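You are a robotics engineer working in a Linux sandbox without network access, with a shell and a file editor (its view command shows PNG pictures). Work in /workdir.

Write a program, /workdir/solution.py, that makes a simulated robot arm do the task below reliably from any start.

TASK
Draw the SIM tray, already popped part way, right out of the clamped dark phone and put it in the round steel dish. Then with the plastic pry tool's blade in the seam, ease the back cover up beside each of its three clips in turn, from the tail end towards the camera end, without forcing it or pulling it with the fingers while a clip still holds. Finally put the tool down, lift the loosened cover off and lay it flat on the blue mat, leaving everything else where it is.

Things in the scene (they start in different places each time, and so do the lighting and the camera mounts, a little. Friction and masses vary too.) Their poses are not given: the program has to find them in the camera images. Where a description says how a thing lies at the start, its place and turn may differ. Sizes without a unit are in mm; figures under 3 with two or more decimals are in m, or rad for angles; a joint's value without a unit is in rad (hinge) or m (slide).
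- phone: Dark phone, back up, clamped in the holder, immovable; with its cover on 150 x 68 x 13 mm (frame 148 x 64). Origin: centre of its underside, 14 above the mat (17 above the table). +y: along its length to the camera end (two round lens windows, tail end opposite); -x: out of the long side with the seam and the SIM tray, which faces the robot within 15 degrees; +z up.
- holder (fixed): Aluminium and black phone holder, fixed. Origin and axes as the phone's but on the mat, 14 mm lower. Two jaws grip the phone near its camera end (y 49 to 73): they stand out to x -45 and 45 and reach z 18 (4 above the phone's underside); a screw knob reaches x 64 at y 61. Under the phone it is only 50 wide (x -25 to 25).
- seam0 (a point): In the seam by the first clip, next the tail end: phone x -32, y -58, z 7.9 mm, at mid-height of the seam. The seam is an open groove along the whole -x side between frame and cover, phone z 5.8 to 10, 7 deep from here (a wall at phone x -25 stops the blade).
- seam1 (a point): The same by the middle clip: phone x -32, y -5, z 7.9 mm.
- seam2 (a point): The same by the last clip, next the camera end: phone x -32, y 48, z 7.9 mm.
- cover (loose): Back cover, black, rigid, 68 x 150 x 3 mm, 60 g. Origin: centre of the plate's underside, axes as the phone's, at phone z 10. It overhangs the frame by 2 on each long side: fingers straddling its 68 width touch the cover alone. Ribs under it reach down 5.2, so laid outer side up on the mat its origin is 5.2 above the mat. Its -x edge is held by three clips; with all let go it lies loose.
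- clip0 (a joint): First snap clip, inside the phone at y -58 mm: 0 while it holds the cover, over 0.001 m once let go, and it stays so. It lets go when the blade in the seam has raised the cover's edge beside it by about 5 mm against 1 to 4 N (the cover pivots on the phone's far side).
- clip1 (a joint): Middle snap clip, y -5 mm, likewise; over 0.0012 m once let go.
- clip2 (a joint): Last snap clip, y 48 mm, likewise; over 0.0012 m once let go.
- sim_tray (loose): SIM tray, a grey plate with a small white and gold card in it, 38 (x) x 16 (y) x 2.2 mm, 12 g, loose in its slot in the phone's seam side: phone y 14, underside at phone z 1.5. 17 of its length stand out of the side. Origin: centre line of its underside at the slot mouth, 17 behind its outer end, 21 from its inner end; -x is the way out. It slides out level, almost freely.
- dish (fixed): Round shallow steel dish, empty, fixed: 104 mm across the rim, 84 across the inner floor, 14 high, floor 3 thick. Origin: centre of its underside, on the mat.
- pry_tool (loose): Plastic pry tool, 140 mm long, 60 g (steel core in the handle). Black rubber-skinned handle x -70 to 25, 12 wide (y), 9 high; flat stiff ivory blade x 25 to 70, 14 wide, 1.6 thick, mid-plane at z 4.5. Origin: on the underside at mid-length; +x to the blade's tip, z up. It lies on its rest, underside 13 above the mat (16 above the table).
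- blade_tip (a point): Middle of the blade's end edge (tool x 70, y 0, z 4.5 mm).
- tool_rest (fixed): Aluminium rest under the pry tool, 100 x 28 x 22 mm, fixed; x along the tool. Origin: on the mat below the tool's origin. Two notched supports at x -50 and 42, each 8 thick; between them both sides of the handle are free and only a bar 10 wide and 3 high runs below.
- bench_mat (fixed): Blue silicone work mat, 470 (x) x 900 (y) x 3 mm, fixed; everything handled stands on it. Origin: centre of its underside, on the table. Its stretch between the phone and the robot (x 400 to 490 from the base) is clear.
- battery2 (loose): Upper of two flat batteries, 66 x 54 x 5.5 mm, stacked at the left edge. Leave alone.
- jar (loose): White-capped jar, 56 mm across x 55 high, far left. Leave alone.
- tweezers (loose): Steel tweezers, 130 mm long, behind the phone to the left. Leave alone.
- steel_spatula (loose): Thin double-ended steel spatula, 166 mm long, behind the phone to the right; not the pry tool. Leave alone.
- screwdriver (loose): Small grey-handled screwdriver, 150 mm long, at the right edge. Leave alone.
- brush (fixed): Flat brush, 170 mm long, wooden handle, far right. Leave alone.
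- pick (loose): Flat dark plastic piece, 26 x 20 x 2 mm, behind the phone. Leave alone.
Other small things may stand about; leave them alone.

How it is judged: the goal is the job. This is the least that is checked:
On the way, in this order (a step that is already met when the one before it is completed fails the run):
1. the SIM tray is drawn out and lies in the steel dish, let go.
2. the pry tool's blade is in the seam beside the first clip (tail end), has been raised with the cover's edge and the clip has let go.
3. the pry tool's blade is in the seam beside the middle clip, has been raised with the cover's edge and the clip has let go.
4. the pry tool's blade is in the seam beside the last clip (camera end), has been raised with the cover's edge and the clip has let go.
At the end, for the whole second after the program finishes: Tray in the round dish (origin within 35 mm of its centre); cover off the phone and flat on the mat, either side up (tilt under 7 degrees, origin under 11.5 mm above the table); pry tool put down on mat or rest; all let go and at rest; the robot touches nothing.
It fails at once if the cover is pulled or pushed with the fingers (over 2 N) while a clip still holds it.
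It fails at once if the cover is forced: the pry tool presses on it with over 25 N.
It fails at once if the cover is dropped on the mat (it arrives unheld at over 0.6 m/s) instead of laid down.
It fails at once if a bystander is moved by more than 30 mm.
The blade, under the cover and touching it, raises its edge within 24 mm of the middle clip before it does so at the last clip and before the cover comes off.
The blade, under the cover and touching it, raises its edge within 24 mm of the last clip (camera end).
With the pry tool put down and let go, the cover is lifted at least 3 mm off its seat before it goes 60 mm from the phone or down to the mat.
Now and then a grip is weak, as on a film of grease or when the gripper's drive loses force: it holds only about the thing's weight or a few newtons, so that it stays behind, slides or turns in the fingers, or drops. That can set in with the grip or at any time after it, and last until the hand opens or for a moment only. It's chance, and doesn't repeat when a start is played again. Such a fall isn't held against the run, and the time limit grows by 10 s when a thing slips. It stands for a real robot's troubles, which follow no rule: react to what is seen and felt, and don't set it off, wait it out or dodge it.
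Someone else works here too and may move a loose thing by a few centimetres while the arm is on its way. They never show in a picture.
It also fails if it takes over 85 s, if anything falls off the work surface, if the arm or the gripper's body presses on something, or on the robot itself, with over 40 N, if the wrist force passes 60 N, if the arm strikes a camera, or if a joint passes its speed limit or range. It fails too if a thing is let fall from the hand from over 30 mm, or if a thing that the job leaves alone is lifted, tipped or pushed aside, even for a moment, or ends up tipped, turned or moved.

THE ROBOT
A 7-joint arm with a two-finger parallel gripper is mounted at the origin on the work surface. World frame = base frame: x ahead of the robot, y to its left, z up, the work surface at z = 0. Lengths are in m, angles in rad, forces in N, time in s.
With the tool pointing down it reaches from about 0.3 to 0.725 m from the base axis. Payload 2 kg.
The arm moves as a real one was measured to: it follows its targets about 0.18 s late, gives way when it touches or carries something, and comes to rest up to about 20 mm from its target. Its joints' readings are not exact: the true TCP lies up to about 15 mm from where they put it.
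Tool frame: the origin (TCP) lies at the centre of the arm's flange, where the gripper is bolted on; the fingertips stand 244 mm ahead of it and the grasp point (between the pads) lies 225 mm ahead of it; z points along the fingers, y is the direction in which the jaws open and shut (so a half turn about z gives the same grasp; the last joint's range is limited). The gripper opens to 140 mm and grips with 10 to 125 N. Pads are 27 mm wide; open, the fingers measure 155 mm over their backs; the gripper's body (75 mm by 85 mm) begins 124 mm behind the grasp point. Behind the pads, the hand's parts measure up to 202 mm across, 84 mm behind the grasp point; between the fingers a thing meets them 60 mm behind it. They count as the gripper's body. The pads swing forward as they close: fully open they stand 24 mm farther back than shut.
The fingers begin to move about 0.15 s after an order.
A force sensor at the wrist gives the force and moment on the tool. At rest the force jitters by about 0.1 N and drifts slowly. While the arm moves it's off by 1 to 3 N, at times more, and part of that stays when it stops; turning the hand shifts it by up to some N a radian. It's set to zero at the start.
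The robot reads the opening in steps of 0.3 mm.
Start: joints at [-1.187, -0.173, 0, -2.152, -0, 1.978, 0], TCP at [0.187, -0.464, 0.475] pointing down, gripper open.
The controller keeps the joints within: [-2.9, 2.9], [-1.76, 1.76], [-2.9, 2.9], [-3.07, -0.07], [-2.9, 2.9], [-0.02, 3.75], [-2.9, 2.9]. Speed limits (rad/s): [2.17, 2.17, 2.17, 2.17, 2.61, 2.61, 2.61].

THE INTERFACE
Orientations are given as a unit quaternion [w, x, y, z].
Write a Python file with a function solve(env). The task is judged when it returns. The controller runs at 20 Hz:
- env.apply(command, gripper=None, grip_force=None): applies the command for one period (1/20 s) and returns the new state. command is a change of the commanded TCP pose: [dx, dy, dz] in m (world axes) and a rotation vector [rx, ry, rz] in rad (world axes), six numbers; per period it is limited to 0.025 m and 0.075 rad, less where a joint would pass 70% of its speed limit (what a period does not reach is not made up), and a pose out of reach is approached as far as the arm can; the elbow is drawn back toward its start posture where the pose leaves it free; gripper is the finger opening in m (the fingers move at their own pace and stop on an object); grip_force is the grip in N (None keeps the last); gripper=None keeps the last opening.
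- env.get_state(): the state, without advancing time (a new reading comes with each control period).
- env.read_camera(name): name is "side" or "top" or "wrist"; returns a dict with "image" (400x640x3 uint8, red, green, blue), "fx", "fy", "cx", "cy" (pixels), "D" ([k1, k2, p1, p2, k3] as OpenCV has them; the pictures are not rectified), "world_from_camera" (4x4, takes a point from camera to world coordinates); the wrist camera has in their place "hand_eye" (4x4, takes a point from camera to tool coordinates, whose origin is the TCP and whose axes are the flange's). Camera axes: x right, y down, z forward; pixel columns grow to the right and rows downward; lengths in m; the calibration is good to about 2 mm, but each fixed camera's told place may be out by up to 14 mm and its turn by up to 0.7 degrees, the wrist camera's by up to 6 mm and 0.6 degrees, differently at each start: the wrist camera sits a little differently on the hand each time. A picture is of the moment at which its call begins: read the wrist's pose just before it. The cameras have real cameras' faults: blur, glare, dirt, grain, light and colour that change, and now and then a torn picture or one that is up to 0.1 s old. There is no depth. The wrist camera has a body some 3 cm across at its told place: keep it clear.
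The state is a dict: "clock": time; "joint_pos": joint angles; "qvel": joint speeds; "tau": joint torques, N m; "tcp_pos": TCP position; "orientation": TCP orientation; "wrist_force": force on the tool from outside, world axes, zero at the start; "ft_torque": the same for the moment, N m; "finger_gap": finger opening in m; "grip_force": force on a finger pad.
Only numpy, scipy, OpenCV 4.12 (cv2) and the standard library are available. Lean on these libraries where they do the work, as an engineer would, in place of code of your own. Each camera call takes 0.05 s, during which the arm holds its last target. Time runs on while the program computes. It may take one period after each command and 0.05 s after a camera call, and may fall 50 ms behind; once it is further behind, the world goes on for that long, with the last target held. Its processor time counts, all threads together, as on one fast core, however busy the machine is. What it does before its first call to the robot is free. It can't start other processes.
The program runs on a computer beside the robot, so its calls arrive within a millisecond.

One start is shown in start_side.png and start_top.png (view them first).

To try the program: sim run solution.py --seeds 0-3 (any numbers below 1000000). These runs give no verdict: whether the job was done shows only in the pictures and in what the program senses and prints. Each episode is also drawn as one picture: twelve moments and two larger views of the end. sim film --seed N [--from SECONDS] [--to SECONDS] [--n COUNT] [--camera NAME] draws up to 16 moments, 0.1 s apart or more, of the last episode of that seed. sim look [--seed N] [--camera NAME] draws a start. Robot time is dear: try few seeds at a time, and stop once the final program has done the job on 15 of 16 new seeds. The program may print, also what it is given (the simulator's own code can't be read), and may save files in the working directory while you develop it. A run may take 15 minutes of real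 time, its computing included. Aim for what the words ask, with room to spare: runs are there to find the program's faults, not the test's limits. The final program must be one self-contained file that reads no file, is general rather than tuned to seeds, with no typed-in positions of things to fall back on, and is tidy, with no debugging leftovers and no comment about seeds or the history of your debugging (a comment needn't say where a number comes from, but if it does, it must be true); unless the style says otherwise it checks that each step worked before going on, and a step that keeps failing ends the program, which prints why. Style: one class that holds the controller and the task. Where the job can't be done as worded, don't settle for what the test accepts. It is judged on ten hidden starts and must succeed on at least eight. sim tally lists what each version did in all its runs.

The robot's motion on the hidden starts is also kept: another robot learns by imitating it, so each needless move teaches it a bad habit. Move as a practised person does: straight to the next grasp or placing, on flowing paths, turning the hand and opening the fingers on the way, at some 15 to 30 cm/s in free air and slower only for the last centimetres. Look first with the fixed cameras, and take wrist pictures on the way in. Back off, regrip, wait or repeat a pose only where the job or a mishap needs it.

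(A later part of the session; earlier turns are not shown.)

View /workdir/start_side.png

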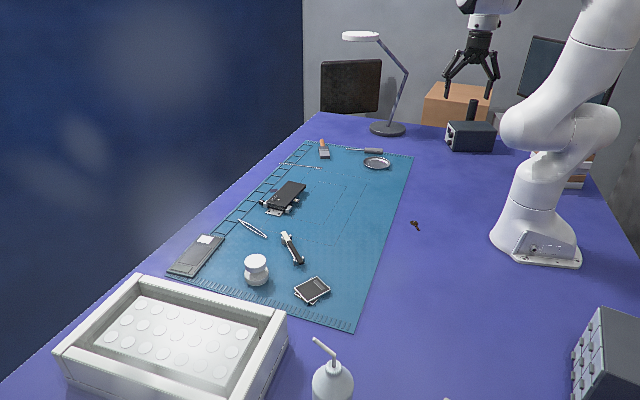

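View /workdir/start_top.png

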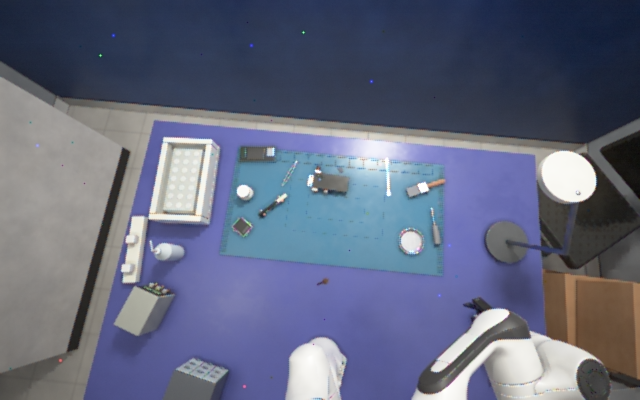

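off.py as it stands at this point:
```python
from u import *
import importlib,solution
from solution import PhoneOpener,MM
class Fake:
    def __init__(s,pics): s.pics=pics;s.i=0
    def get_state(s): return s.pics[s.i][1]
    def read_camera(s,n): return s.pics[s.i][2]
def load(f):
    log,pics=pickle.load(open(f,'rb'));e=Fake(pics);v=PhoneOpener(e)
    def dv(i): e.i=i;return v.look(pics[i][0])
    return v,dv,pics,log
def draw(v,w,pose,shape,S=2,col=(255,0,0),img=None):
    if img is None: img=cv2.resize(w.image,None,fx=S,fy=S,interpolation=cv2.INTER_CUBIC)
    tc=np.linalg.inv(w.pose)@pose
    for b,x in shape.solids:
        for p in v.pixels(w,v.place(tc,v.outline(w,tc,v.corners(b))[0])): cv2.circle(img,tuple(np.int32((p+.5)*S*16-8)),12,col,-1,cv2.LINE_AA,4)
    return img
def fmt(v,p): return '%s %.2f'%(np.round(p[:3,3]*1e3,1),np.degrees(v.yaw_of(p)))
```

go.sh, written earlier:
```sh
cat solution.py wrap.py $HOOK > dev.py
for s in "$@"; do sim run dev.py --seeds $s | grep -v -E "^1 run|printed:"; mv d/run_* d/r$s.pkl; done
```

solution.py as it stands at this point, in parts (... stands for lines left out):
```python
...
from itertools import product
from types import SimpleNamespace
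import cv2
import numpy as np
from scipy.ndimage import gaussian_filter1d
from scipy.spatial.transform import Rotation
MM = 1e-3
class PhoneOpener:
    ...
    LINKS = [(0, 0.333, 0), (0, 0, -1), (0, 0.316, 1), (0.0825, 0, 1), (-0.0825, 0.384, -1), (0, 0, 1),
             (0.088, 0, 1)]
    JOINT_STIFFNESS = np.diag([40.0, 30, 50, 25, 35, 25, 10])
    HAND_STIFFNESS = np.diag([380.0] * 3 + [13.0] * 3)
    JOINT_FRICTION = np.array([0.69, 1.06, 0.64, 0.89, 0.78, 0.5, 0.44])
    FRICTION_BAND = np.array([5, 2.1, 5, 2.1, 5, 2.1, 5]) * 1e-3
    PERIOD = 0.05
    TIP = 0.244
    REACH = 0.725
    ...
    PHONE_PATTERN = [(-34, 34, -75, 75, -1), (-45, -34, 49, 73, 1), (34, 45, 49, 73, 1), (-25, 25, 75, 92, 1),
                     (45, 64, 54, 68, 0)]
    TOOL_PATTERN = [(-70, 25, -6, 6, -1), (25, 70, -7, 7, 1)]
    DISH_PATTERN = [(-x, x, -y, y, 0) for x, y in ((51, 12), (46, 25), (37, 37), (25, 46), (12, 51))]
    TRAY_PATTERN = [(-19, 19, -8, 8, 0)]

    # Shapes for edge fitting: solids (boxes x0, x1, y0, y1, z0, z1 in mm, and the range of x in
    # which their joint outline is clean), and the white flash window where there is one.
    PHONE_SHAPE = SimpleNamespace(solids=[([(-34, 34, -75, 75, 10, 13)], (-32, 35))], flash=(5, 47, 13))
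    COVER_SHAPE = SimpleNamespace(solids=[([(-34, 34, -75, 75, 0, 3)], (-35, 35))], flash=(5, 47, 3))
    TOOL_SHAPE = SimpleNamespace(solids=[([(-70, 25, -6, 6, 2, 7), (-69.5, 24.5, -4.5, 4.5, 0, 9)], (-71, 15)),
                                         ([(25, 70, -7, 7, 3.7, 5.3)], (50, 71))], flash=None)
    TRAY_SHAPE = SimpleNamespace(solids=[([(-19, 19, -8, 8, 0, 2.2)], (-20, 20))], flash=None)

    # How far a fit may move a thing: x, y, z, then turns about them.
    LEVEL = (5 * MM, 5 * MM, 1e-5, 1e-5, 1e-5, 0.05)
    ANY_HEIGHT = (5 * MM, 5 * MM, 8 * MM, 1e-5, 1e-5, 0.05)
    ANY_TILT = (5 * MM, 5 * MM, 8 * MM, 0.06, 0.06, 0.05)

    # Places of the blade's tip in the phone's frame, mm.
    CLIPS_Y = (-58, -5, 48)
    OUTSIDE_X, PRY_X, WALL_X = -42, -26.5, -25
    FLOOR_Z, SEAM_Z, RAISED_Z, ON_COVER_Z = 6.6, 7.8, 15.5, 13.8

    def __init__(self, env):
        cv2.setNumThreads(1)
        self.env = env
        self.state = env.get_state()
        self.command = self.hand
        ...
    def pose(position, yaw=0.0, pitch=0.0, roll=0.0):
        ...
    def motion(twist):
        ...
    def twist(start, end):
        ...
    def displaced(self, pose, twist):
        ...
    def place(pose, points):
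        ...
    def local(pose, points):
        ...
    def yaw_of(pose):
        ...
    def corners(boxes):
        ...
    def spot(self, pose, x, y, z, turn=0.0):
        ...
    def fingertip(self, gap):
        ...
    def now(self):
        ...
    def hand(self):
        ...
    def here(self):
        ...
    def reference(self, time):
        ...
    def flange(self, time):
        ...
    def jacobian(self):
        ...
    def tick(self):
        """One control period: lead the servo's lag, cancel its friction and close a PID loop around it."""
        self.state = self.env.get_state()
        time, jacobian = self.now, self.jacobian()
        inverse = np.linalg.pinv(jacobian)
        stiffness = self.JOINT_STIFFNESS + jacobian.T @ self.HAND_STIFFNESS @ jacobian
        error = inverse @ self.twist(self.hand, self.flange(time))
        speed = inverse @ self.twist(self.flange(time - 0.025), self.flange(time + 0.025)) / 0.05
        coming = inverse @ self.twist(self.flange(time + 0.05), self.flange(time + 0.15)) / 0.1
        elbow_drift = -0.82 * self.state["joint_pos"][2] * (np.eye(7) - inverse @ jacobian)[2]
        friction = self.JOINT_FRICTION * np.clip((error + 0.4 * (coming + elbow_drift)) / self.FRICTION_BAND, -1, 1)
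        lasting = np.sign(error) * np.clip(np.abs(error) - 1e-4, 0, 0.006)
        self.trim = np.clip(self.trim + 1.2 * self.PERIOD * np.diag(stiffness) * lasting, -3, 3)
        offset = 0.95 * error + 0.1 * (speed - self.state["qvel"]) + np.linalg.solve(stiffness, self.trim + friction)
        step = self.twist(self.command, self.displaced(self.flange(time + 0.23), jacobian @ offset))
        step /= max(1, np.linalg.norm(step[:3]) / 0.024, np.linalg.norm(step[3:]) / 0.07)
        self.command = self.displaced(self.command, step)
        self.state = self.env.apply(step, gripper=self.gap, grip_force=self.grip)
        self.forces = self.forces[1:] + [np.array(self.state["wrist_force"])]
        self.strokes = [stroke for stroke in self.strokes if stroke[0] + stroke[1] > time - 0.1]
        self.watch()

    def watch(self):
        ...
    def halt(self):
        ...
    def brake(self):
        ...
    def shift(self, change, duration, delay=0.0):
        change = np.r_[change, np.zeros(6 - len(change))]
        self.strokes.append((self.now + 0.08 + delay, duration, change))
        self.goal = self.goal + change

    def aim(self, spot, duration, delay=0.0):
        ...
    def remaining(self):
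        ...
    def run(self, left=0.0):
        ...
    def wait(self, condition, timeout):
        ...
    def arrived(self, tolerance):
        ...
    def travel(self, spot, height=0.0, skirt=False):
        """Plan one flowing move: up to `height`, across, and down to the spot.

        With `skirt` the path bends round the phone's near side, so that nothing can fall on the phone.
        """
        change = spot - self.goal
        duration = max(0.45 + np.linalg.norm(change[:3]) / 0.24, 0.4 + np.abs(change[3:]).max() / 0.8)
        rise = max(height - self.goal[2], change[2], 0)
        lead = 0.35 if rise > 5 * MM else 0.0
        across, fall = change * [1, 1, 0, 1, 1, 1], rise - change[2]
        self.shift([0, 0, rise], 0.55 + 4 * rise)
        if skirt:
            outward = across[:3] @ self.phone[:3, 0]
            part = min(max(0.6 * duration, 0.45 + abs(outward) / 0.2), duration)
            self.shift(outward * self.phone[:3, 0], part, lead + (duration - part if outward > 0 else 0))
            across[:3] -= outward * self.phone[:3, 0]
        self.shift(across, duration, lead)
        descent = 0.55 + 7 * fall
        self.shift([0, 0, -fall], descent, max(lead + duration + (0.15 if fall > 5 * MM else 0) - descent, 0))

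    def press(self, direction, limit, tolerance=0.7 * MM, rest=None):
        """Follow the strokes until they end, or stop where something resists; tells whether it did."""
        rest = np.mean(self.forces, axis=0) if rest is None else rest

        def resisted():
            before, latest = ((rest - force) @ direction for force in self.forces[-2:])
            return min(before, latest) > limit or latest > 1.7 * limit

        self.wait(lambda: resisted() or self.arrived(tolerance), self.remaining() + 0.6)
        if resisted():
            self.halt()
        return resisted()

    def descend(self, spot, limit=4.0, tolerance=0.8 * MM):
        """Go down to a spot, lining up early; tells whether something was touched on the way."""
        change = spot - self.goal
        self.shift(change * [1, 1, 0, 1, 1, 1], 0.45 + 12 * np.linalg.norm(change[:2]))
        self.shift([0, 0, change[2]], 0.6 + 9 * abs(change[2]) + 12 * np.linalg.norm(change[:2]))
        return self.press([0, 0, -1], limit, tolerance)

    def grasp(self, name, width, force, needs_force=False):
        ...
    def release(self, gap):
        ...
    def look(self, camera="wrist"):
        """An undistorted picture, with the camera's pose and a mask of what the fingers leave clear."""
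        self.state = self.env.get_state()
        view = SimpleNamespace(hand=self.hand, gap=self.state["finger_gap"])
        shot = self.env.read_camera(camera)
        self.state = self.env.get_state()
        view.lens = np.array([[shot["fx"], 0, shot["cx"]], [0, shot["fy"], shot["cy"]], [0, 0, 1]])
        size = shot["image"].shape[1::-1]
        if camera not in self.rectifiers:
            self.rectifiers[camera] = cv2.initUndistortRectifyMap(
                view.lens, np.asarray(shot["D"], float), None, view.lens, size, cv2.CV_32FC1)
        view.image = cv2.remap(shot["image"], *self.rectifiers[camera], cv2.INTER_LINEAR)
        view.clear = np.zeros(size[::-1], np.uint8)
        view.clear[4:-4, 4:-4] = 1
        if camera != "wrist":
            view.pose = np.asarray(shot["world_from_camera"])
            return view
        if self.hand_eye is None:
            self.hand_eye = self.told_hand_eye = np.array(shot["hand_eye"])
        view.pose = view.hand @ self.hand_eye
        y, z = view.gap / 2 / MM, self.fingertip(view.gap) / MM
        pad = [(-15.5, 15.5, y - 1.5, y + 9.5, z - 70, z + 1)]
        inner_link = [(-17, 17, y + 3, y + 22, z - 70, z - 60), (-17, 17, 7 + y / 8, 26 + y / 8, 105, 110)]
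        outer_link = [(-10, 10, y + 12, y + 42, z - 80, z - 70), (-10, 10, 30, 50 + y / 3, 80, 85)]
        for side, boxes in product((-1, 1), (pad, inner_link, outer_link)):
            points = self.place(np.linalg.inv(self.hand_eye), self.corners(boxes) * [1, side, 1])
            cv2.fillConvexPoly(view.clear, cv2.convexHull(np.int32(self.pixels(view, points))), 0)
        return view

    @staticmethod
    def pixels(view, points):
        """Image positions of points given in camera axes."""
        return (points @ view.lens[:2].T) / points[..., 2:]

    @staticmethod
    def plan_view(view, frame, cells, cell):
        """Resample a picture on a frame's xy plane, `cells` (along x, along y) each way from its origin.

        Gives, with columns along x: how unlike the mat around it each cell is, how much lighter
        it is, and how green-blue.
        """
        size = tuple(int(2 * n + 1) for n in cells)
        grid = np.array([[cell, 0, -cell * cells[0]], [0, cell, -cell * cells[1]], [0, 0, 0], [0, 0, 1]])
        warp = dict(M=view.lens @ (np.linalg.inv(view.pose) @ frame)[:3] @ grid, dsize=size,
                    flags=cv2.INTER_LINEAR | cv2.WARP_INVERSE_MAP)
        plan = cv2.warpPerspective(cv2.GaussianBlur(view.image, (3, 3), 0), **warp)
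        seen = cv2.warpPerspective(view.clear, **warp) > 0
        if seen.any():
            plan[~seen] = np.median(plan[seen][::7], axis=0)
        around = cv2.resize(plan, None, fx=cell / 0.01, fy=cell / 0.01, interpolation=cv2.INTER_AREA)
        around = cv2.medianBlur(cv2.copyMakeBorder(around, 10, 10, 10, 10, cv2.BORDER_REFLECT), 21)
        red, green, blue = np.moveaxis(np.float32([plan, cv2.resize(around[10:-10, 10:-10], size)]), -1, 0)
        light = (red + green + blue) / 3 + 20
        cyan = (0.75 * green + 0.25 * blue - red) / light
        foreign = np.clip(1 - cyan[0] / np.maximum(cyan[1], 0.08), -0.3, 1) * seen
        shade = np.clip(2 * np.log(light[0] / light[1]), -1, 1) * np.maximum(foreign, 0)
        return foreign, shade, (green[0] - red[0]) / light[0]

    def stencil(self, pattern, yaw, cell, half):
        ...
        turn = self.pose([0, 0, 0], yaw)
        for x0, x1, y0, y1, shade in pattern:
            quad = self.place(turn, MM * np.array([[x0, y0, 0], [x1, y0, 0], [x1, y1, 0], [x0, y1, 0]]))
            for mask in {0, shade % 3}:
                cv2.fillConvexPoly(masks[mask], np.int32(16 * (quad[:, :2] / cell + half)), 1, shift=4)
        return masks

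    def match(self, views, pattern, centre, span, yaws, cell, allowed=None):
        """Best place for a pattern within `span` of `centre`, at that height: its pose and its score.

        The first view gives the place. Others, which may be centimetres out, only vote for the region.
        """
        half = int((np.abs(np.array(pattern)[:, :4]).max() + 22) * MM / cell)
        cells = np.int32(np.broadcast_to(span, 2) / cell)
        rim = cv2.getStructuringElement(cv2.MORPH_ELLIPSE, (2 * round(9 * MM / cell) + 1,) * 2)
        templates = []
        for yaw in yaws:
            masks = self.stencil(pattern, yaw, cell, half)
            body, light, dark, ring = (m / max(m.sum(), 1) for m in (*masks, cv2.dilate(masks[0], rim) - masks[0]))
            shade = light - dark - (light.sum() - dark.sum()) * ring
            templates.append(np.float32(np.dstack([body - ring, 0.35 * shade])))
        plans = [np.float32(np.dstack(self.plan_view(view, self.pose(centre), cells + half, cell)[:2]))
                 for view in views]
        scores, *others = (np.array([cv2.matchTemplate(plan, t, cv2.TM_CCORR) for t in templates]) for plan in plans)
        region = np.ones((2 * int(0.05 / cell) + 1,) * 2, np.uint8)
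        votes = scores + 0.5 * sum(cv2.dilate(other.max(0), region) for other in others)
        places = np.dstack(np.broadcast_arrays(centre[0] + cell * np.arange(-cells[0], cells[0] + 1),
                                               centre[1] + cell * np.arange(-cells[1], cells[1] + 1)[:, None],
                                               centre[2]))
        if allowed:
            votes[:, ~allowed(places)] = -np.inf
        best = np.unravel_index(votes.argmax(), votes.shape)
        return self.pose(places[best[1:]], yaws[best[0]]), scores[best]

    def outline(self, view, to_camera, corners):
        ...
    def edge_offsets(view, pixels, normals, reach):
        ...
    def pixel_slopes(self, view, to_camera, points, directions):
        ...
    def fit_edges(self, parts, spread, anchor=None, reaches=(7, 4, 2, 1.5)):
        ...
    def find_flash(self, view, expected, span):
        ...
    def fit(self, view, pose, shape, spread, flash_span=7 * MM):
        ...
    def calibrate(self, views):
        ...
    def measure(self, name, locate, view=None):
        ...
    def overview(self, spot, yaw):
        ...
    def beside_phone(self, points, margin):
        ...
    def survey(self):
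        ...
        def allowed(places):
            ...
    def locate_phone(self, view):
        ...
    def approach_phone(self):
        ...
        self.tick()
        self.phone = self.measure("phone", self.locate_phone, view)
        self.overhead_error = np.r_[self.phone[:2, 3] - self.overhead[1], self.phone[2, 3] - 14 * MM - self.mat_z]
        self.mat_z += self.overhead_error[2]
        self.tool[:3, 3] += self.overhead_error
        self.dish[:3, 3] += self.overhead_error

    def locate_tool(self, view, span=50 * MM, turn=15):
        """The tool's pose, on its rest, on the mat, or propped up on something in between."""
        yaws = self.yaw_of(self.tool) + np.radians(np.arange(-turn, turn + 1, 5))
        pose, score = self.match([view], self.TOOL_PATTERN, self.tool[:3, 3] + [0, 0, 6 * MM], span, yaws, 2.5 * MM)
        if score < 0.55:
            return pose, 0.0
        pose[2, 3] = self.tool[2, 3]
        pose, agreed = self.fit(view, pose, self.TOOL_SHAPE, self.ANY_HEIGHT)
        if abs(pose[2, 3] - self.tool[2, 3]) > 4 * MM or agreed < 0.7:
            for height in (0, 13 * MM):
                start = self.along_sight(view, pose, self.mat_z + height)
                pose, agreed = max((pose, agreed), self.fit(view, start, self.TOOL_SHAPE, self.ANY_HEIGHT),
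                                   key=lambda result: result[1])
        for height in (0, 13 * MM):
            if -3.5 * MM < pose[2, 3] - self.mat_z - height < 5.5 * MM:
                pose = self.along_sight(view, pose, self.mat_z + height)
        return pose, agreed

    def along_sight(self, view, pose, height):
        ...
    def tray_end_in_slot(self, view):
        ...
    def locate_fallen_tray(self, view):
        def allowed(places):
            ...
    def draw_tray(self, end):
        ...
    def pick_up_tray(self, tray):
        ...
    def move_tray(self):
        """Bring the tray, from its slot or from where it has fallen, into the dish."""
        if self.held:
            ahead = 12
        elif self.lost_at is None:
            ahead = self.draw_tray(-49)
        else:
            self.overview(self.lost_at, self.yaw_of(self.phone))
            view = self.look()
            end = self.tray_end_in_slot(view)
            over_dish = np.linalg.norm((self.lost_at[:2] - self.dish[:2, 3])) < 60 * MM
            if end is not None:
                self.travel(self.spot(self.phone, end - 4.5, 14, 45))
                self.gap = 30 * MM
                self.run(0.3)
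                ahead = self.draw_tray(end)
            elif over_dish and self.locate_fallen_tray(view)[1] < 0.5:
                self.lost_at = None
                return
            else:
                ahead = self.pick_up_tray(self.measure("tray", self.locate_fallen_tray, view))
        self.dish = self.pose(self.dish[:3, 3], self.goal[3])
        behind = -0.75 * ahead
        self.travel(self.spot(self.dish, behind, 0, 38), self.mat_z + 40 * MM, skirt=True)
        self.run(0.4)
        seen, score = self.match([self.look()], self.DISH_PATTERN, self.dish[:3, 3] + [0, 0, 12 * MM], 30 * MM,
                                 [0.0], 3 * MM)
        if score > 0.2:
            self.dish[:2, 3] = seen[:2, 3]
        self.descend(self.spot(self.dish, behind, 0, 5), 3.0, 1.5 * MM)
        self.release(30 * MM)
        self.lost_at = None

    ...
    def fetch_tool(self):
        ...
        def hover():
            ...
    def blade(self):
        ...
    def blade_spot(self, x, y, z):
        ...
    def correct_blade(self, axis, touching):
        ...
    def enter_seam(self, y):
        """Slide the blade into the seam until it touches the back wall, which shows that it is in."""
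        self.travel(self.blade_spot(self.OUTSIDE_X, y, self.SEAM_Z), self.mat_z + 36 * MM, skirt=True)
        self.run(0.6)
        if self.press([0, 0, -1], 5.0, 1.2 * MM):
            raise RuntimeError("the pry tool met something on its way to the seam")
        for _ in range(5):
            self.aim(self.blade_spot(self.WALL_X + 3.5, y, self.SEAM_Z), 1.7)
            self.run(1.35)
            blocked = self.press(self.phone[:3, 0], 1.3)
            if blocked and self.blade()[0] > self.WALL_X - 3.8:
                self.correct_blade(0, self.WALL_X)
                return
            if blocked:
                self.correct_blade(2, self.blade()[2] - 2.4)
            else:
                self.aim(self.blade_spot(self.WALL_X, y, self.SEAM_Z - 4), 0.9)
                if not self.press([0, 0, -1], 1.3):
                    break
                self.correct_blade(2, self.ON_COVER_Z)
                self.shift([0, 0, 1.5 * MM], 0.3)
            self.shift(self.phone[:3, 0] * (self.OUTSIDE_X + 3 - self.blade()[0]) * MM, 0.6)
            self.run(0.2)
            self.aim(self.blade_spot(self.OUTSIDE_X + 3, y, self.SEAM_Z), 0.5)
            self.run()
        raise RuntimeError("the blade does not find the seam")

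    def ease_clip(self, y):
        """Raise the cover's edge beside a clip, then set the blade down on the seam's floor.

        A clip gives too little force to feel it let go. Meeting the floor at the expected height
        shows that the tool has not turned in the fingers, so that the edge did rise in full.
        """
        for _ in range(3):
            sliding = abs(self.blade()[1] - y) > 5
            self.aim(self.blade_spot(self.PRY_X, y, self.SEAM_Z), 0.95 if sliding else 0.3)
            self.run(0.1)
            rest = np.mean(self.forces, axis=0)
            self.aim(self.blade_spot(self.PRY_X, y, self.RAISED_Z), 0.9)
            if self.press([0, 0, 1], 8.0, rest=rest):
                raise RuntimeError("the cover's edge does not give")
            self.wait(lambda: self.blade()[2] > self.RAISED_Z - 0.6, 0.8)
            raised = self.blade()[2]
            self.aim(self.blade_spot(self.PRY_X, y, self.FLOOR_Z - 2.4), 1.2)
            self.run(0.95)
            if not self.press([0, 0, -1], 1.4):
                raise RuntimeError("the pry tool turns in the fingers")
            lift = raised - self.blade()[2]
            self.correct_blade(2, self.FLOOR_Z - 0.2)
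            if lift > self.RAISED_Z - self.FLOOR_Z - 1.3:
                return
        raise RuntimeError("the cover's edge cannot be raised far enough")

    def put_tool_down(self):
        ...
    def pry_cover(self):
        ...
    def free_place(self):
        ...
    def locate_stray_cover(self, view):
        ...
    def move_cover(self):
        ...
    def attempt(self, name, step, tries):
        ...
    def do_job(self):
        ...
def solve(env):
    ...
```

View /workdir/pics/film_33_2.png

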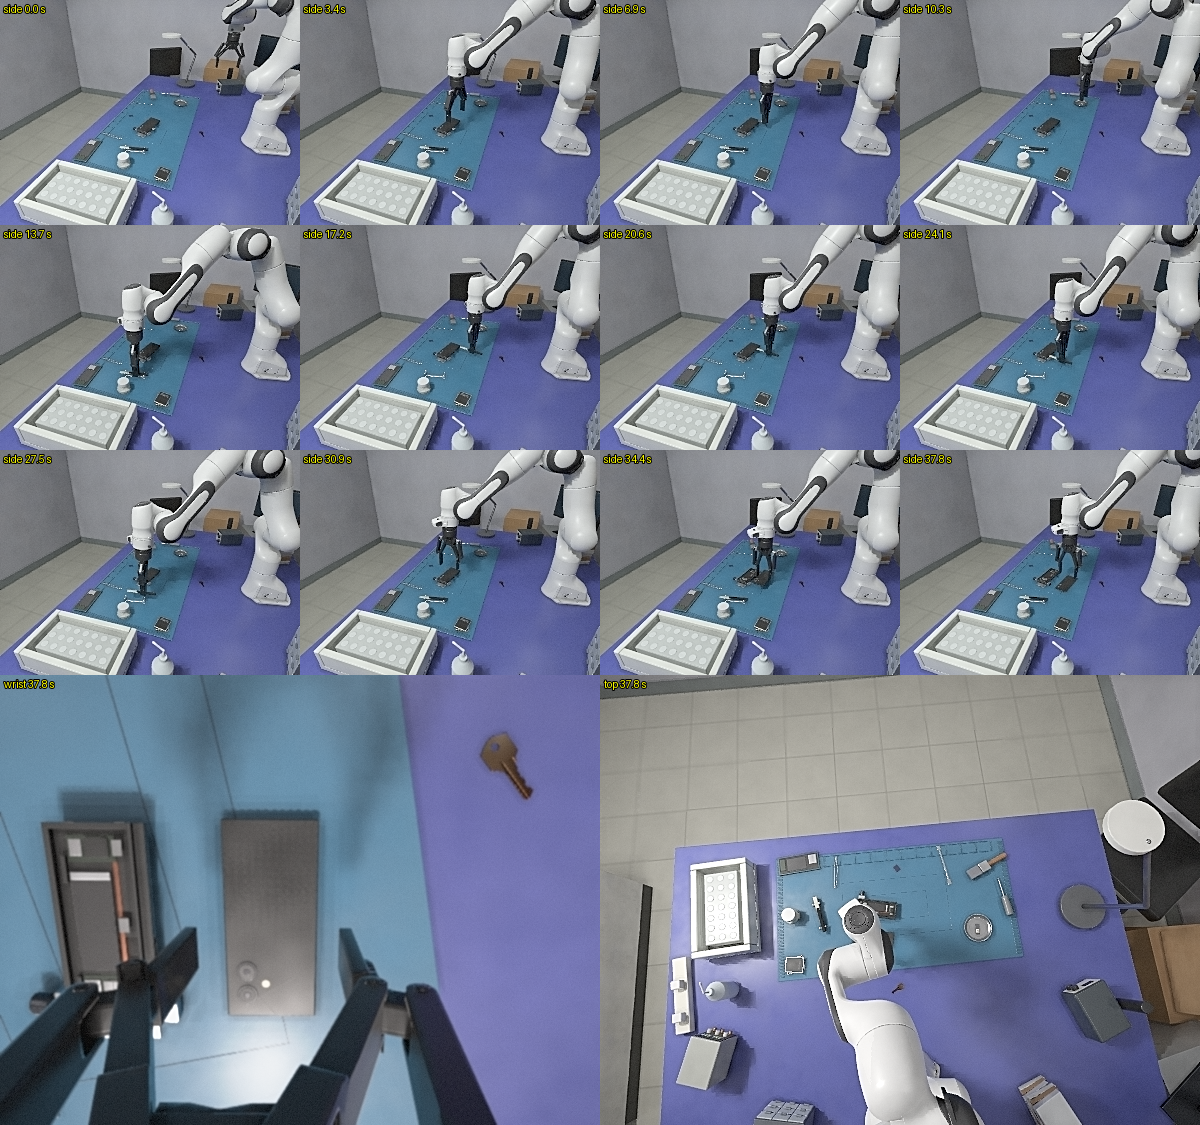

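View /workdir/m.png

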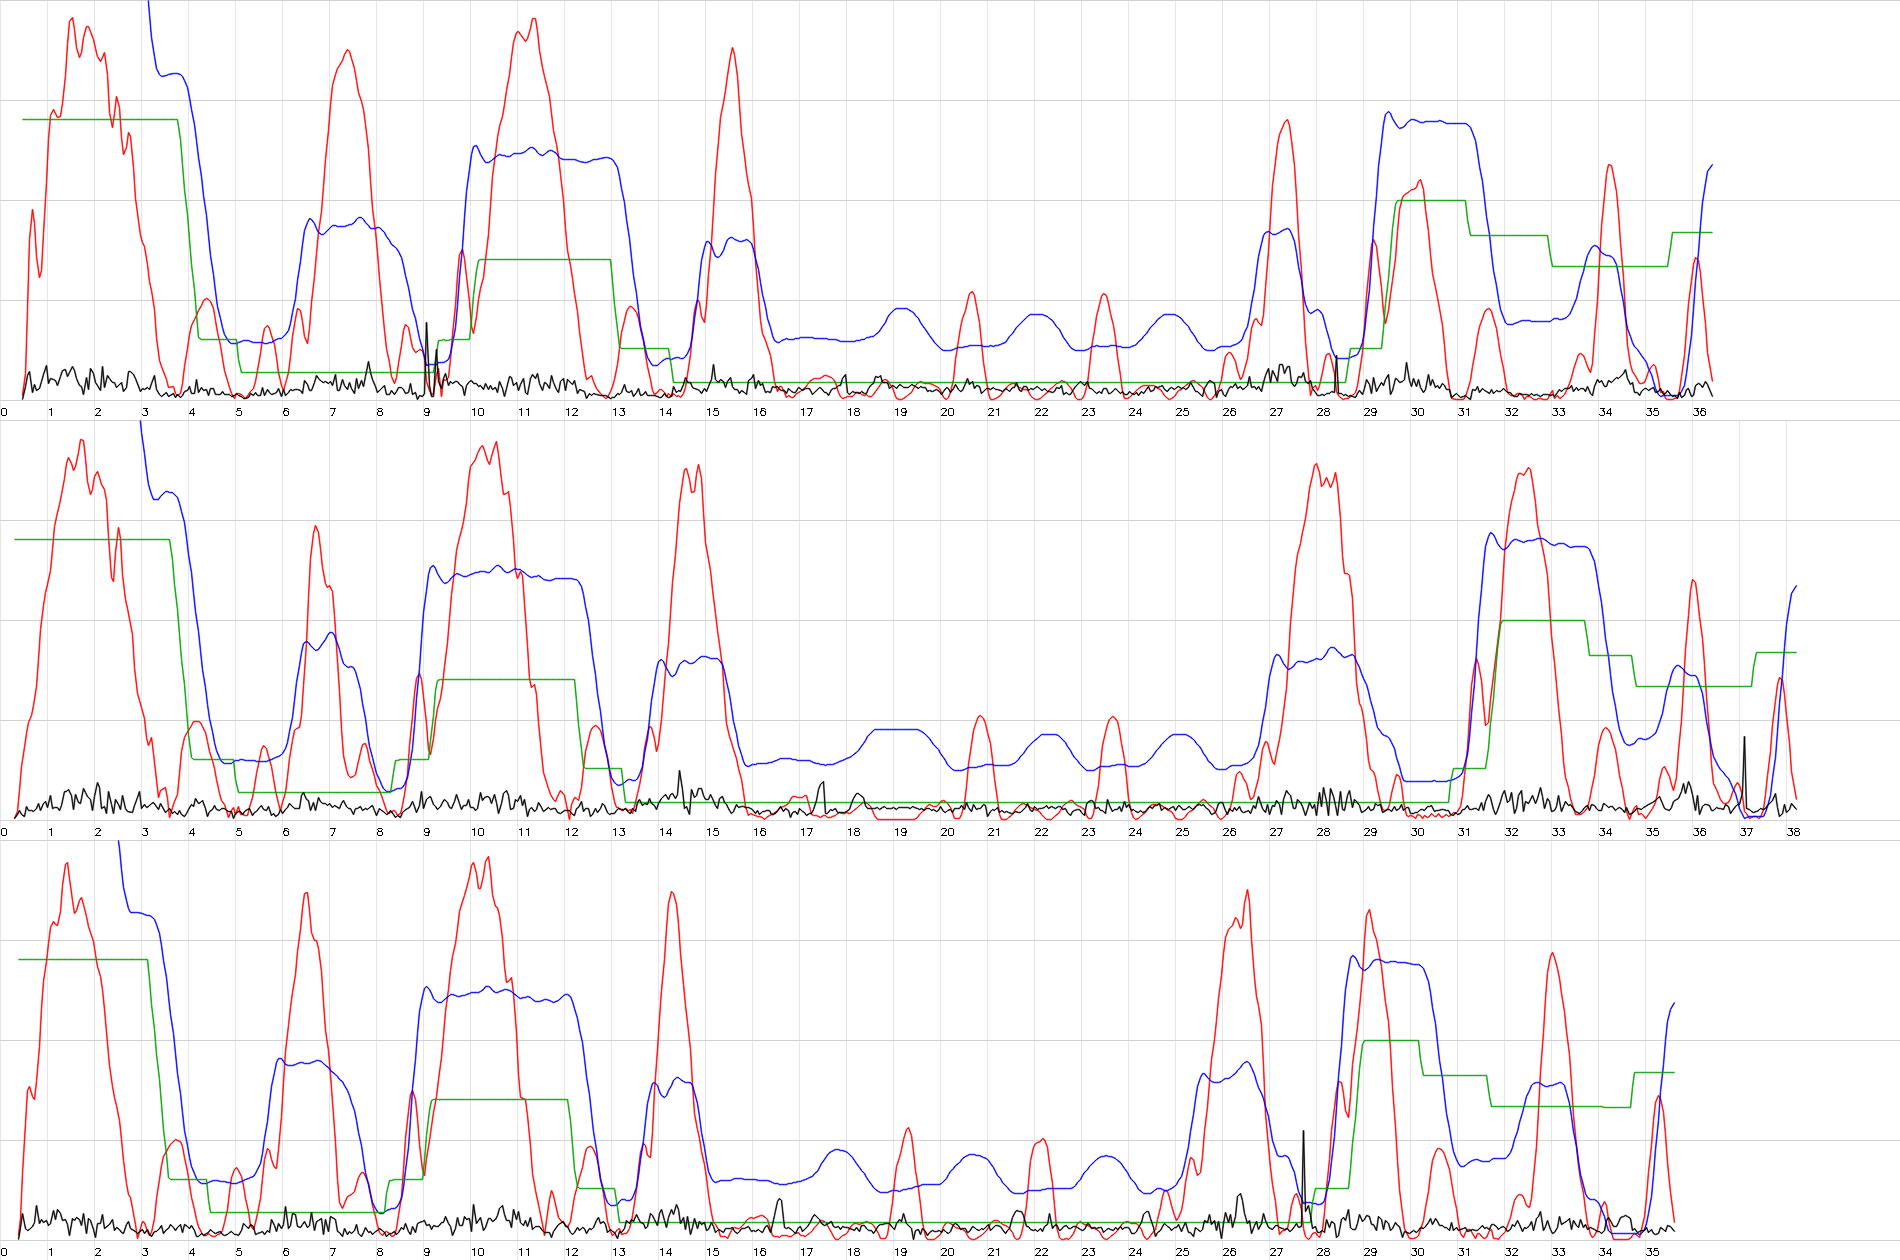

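```bash
cd /workdir; cat > t7.py <<'E'
from off import *
import sys
ims=[]
for f in sys.argv[1:]:
    v,dv,pics,log=load('d/r%s.pkl'%f);rc=v.env.read_camera;v.env.read_camera=lambda n:pics[n!='top'][2];v.survey();v.env.read_camera=rc
    v.calibrate([dv(2),dv(3)]);ph=v.locate_phone(dv(3))[0];d=v.dish[:3,3]+np.r_[ph[:2,3]-v.phone[:2,3],0]
    i=[i for i,p in enumerate(pics) if p[0]=='wrist' and p[1]['finger_gap']<.02][0];w=dv(i)
    p,s=v.match([w],v.DISH_PATTERN,d+[0,0,.012],.03,[0.],.003);print(d,p[:3,3],s)
    im=w.image.copy();a=np.linspace(0,6.28,40)
    for c,col in [(d,(255,255,0)),(p[:3,3],(255,0,0))]:
        for u in v.pixels(w,v.place(np.linalg.inv(w.pose),np.c_[c[0]+.052*np.cos(a),c[1]+.052*np.sin(a),0*a+.017])):cv2.circle(im,tuple(np.int32(u)),1,col,-1)
    ims.append(im)
cv2.imwrite('m.png',np.hstack(ims)[...,::-1])
E
python3 t7.py 2 4 6
```

View /workdir/m.png

```text
[ 0.4571 -0.3098  0.003 ] [ 0.4331 -0.3068  0.015 ] 0.30930457
[0.4578 0.252  0.003 ] [0.4518 0.261  0.015 ] 0.4897129
[0.4232 0.2835 0.003 ] [0.4172 0.2895 0.015 ] 0.5472393
```

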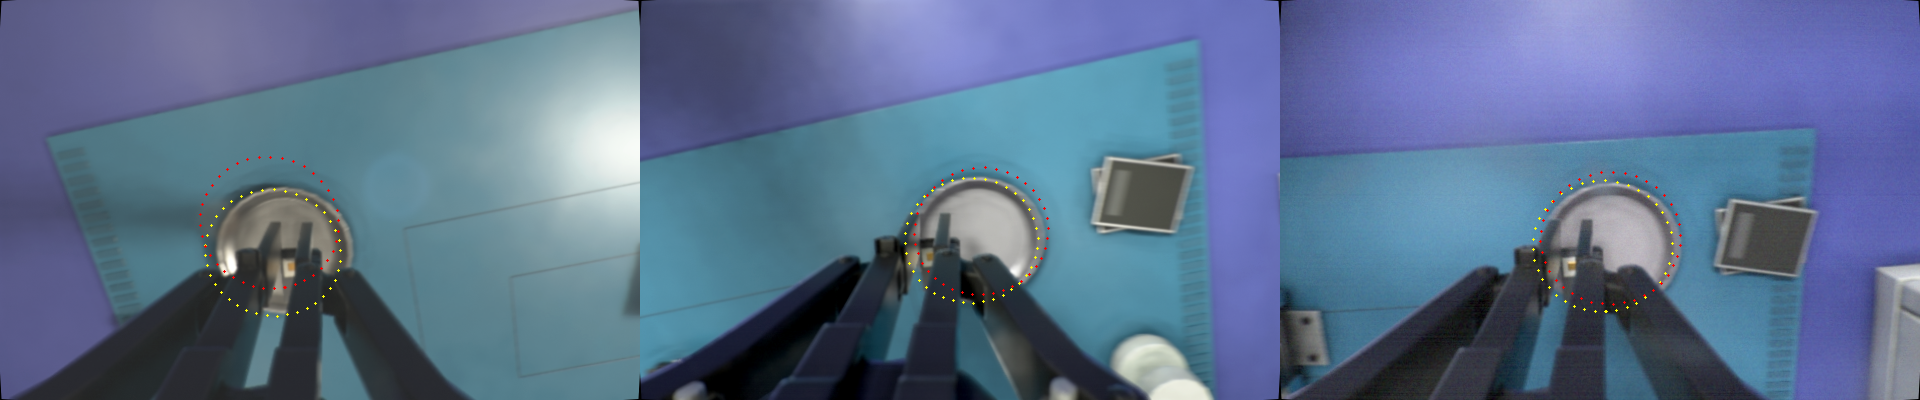

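```bash
cd /workdir; python3 - <<'E'
s=open('solution.py').read()
def rep(a,b):
    global s
    assert s.count(a)==1,(a,s.count(a));s=s.replace(a,b)
rep("def plan_view(view, frame, cells, cell):","def plan_view(view, frame, cells, cell, hidden=0.0):")
rep("""how unlike the mat around it each cell is, how much lighter
        it is, and how green-blue.""","""how unlike the mat around it each cell is (`hidden` where it
        is out of sight), how much lighter it is, and how much more green than red.""")
rep("return foreign, shade, (green","return np.where(seen, foreign, hidden), shade, (green")
rep("yaws, cell, allowed=None):","yaws, cell, allowed=None, hidden=0.0):")
rep("cells + half, cell)[:2]","cells + half, cell, hidden)[:2]")
rep("    TRAY_SHAPE =","    DISH_SHAPE = SimpleNamespace(solids=[([(*patch[:4], 13, 14) for patch in DISH_PATTERN], (-53, 53))], flash=None)\n    TRAY_SHAPE =")
a=s.index("        seen, score = self.match([self.look()], self.DISH");b=s.index("        self.descend(self.spot(self.dish")
s=s[:a]+"""        seen, agreed = self.locate_dish(self.look())
        if agreed > 0.25:
            self.dish[:2, 3] = seen[:2, 3]
"""+s[b:]
rep("    def locate_tool(","""    def locate_dish(self, view):
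        pose, _ = self.match([view], self.DISH_PATTERN, self.dish[:3, 3] + [0, 0, 13 * MM], 30 * MM, [0.0], 3 * MM,
                             hidden=0.6)
        pose[2, 3] = self.dish[2, 3]
        return self.fit(view, pose, self.DISH_SHAPE, self.LEVEL)

    def locate_tool(""")
rep("""        change = np.r_[change, np.zeros(6 - len(change))]
""","""        self.state = self.env.get_state()
        change = np.r_[change, np.zeros(6 - len(change))]
""")
rep("0.45 + np.linalg.norm(change[:3]) / 0.24","0.45 + np.linalg.norm(change[:3]) / 0.2")
rep("""        self.shift([0, 0, change[2]], 0.6 + 9 * abs(change[2]) + 12 * np.linalg.norm(change[:2]))
""","""        duration = 0.55 + 8 * abs(change[2]) + 12 * np.linalg.norm(change[:2])
        last = max(change[2], -2 * MM)
        self.shift([0, 0, change[2] - last], duration)
        self.shift([0, 0, last], 0.5, duration - 0.3)
""")
rep('"""Go down to a spot, lining up early;','"""Go down to a spot, lining up early and ending softly;')
rep("limit=4.0, tolerance=0.8 * MM","limit=4.0, tolerance=1.1 * MM")
rep("tolerance=0.7 * MM, rest","tolerance=0.8 * MM, rest")
rep("self.remaining() + 0.6)\n        if resisted","self.remaining() + 0.35)\n        if resisted")
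rep("6.6, 7.8, 15.5, 13.8","6.6, 7.7, 15.4, 13.8")
rep("self.WALL_X - 3.8:","self.WALL_X - 4.8:")
rep("self.correct_blade(0, self.WALL_X)","self.correct_blade(0, self.WALL_X + self.GIVE)")
rep("self.correct_blade(2, self.ON_COVER_Z)","self.correct_blade(2, self.ON_COVER_Z - self.GIVE)")
rep("self.FLOOR_Z - 0.2)","self.FLOOR_Z - self.GIVE)")
rep("if lift > self.RAISED_Z - self.FLOOR_Z - 1.3:","if lift > self.RAISED_Z - self.FLOOR_Z - 0.8:")
rep("self.RAISED_Z - 0.6, 0.8)","self.RAISED_Z - 0.7, 0.6)")
rep("15.4, 13.8\n","15.4, 13.8\n    GIVE = 0.6  # how far the grip yields, in mm, before a touch of the blade is felt\n")
rep("self.FLOOR_Z - 2.4), 1.2","self.FLOOR_Z - 2.8), 1.2")
open('solution.py','w').write(s)
t=open('t7.py').read().replace("p,s=v.match([w],v.DISH_PATTERN,d+[0,0,.012],.03,[0.],.003)","v.dish[:3,3]=d;p,s=v.locate_dish(w)");open('t7.py','w').write(t)
E
python3 t7.py 2 4 6; bash go.sh 5 7 9 11
```

View /workdir/m.png

```text
[ 0.4571 -0.3098  0.003 ] [ 0.4564 -0.3009  0.003 ] 0.7480314960629921
[0.4578 0.252  0.003 ] [0.4573 0.2569 0.003 ] 0.5905511811023622
[0.4232 0.2835 0.003 ] [0.4245 0.2892 0.003 ] 0.6666666666666666
seed 5: ran (41.35 s, 0.2 s of it while the program computed)
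  peaks (forces smoothed over 0.04 s; joint_speed as a share of its limit): {'wrist_N': 3.87, 'joint_speed': 0.44}
       4.3 phone [0.98, 1.0] [658.1   9.1  17. ] [-5.7 -0.  -0. ]
       14.2 pry tool [0.97, 0.95] [ 437. -345.   16.] [28.4 -0.  -0. ]
       19.9 blade 0 [-27.3 -58.8   6.7] [-2.3  0.2  0.9]
       22.1 blade 2 [-26.6 -58.5   6.3] [-0.8 -0.4  1.8]
       24.8 blade 2 [-26.4  -5.4   6.1] [-1.2  0.1  2. ]
       27.6 blade 2 [-26.3  47.5   6.1] [-0.9  0.1  2.4]
       31.8 descend True [ 0.5  1.2 -0.5]
       35.0 cover [0.68, 0.68] [657.2   7.9  27. ] [-5.7 -0.  -0. ]
       40.0 cover [0.97, 0.97] [546.1  36.5   9.6] [-6.1 -2.1 -1.7]
    Done in 40.0 s.
seed 5 drawn, picture: /workdir/pics/film_36_5.png
seed 7: ran (38.56 s, 0.16 s of it while the program computed)
  peaks (forces smoothed over 0.04 s; joint_speed as a share of its limit): {'wrist_N': 7.35, 'joint_speed': 0.67}
       4.3 phone [0.94, 1.0] [563.1  72.7  17. ] [-7.5 -0.  -0. ]
       9.2 descend True [ 1.3 -0.6  1.8]
       13.0 pry tool [0.87, 0.87] [ 490.7 -235.7   16. ] [-15.6  -0.   -0. ]
       17.9 blade 0 [-26.9 -58.2   6.8] [-1.1  0.2  0.6]
       20.1 blade 2 [-26.4 -58.3   5.1] [-0.6  0.   1.9]
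       22.9 blade 2 [-26.4  -5.1   5.9] [-1.5  0.   2.3]
       25.6 blade 2 [-26.2  47.6   6.2] [-1.1 -0.1  2.5]
       29.5 descend True [-0.2  1.  -0.7]
       32.4 cover [0.78, 0.82] [562.1  70.2  27. ] [-7.4 -0.  -0. ]
       36.1 descend True [-0.1 -0.7  3.3]
       37.3 cover [0.99, 0.99] [448.7  72.1   5.7] [-7.5 -0.8 -1.8]
    Done in 37.3 s.
seed 7 drawn, picture: /workdir/pics/film_37_7.png
seed 9: ran (42.78 s, 0.17 s of it while the program computed)
  peaks (forces smoothed over 0.04 s; joint_speed as a share of its limit): {'wrist_N': 4.13, 'joint_speed': 0.46}
       3.5 phone [1.0, 1.0] [ 502.6 -112.3   17. ] [ 8.8 -0.  -0. ]
    5.6 s, moving the tray: the tray slipped out of the fingers
       15.8 pry tool [0.91, 0.9] [488.1 201.4  16. ] [ 1.1 -0.  -0. ]
       21.7 blade 0 [-23.9 -57.5   7.2] [-0.8 -0.2  0.9]
       24.4 blade 2 [-26.5 -58.    4.9] [-0.7  0.3  2. ]
       27.2 blade 2 [-26.5  -4.9   5.8] [-1.1  0.   2.2]
       29.9 blade 2 [-26.5  47.8   6.1] [-1.2  0.1  1.9]
       36.5 cover [0.74, 0.83] [ 503.4 -113.4   27. ] [ 9.3 -0.  -0. ]
       40.3 descend True [-0.4  0.8 -0.1]
       41.5 cover [0.99, 0.86] [ 401.9 -211.8    7.8] [ 8.5 -4.3 -0.2]
    Done in 41.5 s.
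seed 9 drawn, picture: /workdir/pics/film_38_9.png
seed 11: ran (48.68 s, 0.23 s of it while the program computed)
  peaks (forces smoothed over 0.04 s; joint_speed as a share of its limit): {'wrist_N': 3.81, 'joint_speed': 0.46}
       3.5 phone [0.98, 1.0] [462.3 -77.5  17. ] [-13.4  -0.    0. ]
       8.9 descend False [ 1.1  0.1 -0.6]
       13.4 pry tool [0.87, 0.88] [556.2 280.8  16. ] [-31.7  -0.   -0. ]
       19.4 blade 2 [-31.2 -57.4   8.5] [-2.8  0.9  1.3]
       21.5 blade 2 [-31.1 -58.    7.4] [-2.7  0.5  1.7]
       24.8 blade 2 [-22.6 -57.8   6.2] [0.3 0.  1.2]
       27.4 blade 0 [-23.5 -58.2   6.8] [-1.2  0.3  0.4]
       29.6 blade 2 [-26.3 -57.9   5.6] [-1.5  0.3  2.7]
       32.3 blade 2 [-26.4  -5.1   6.1] [-1.1  0.   2.2]
       35.1 blade 2 [-26.3  48.    6. ] [-1.6  0.6  2.6]
       42.1 cover [0.77, 0.76] [462.4 -78.7  27. ] [-13.1  -0.    0. ]
       47.4 cover [0.98, 0.97] [402.1  88.4   4.5] [-13.5  -1.9  -1.5]
    Done in 47.4 s.
seed 11 drawn, picture: /workdir/pics/film_39_11.png
```

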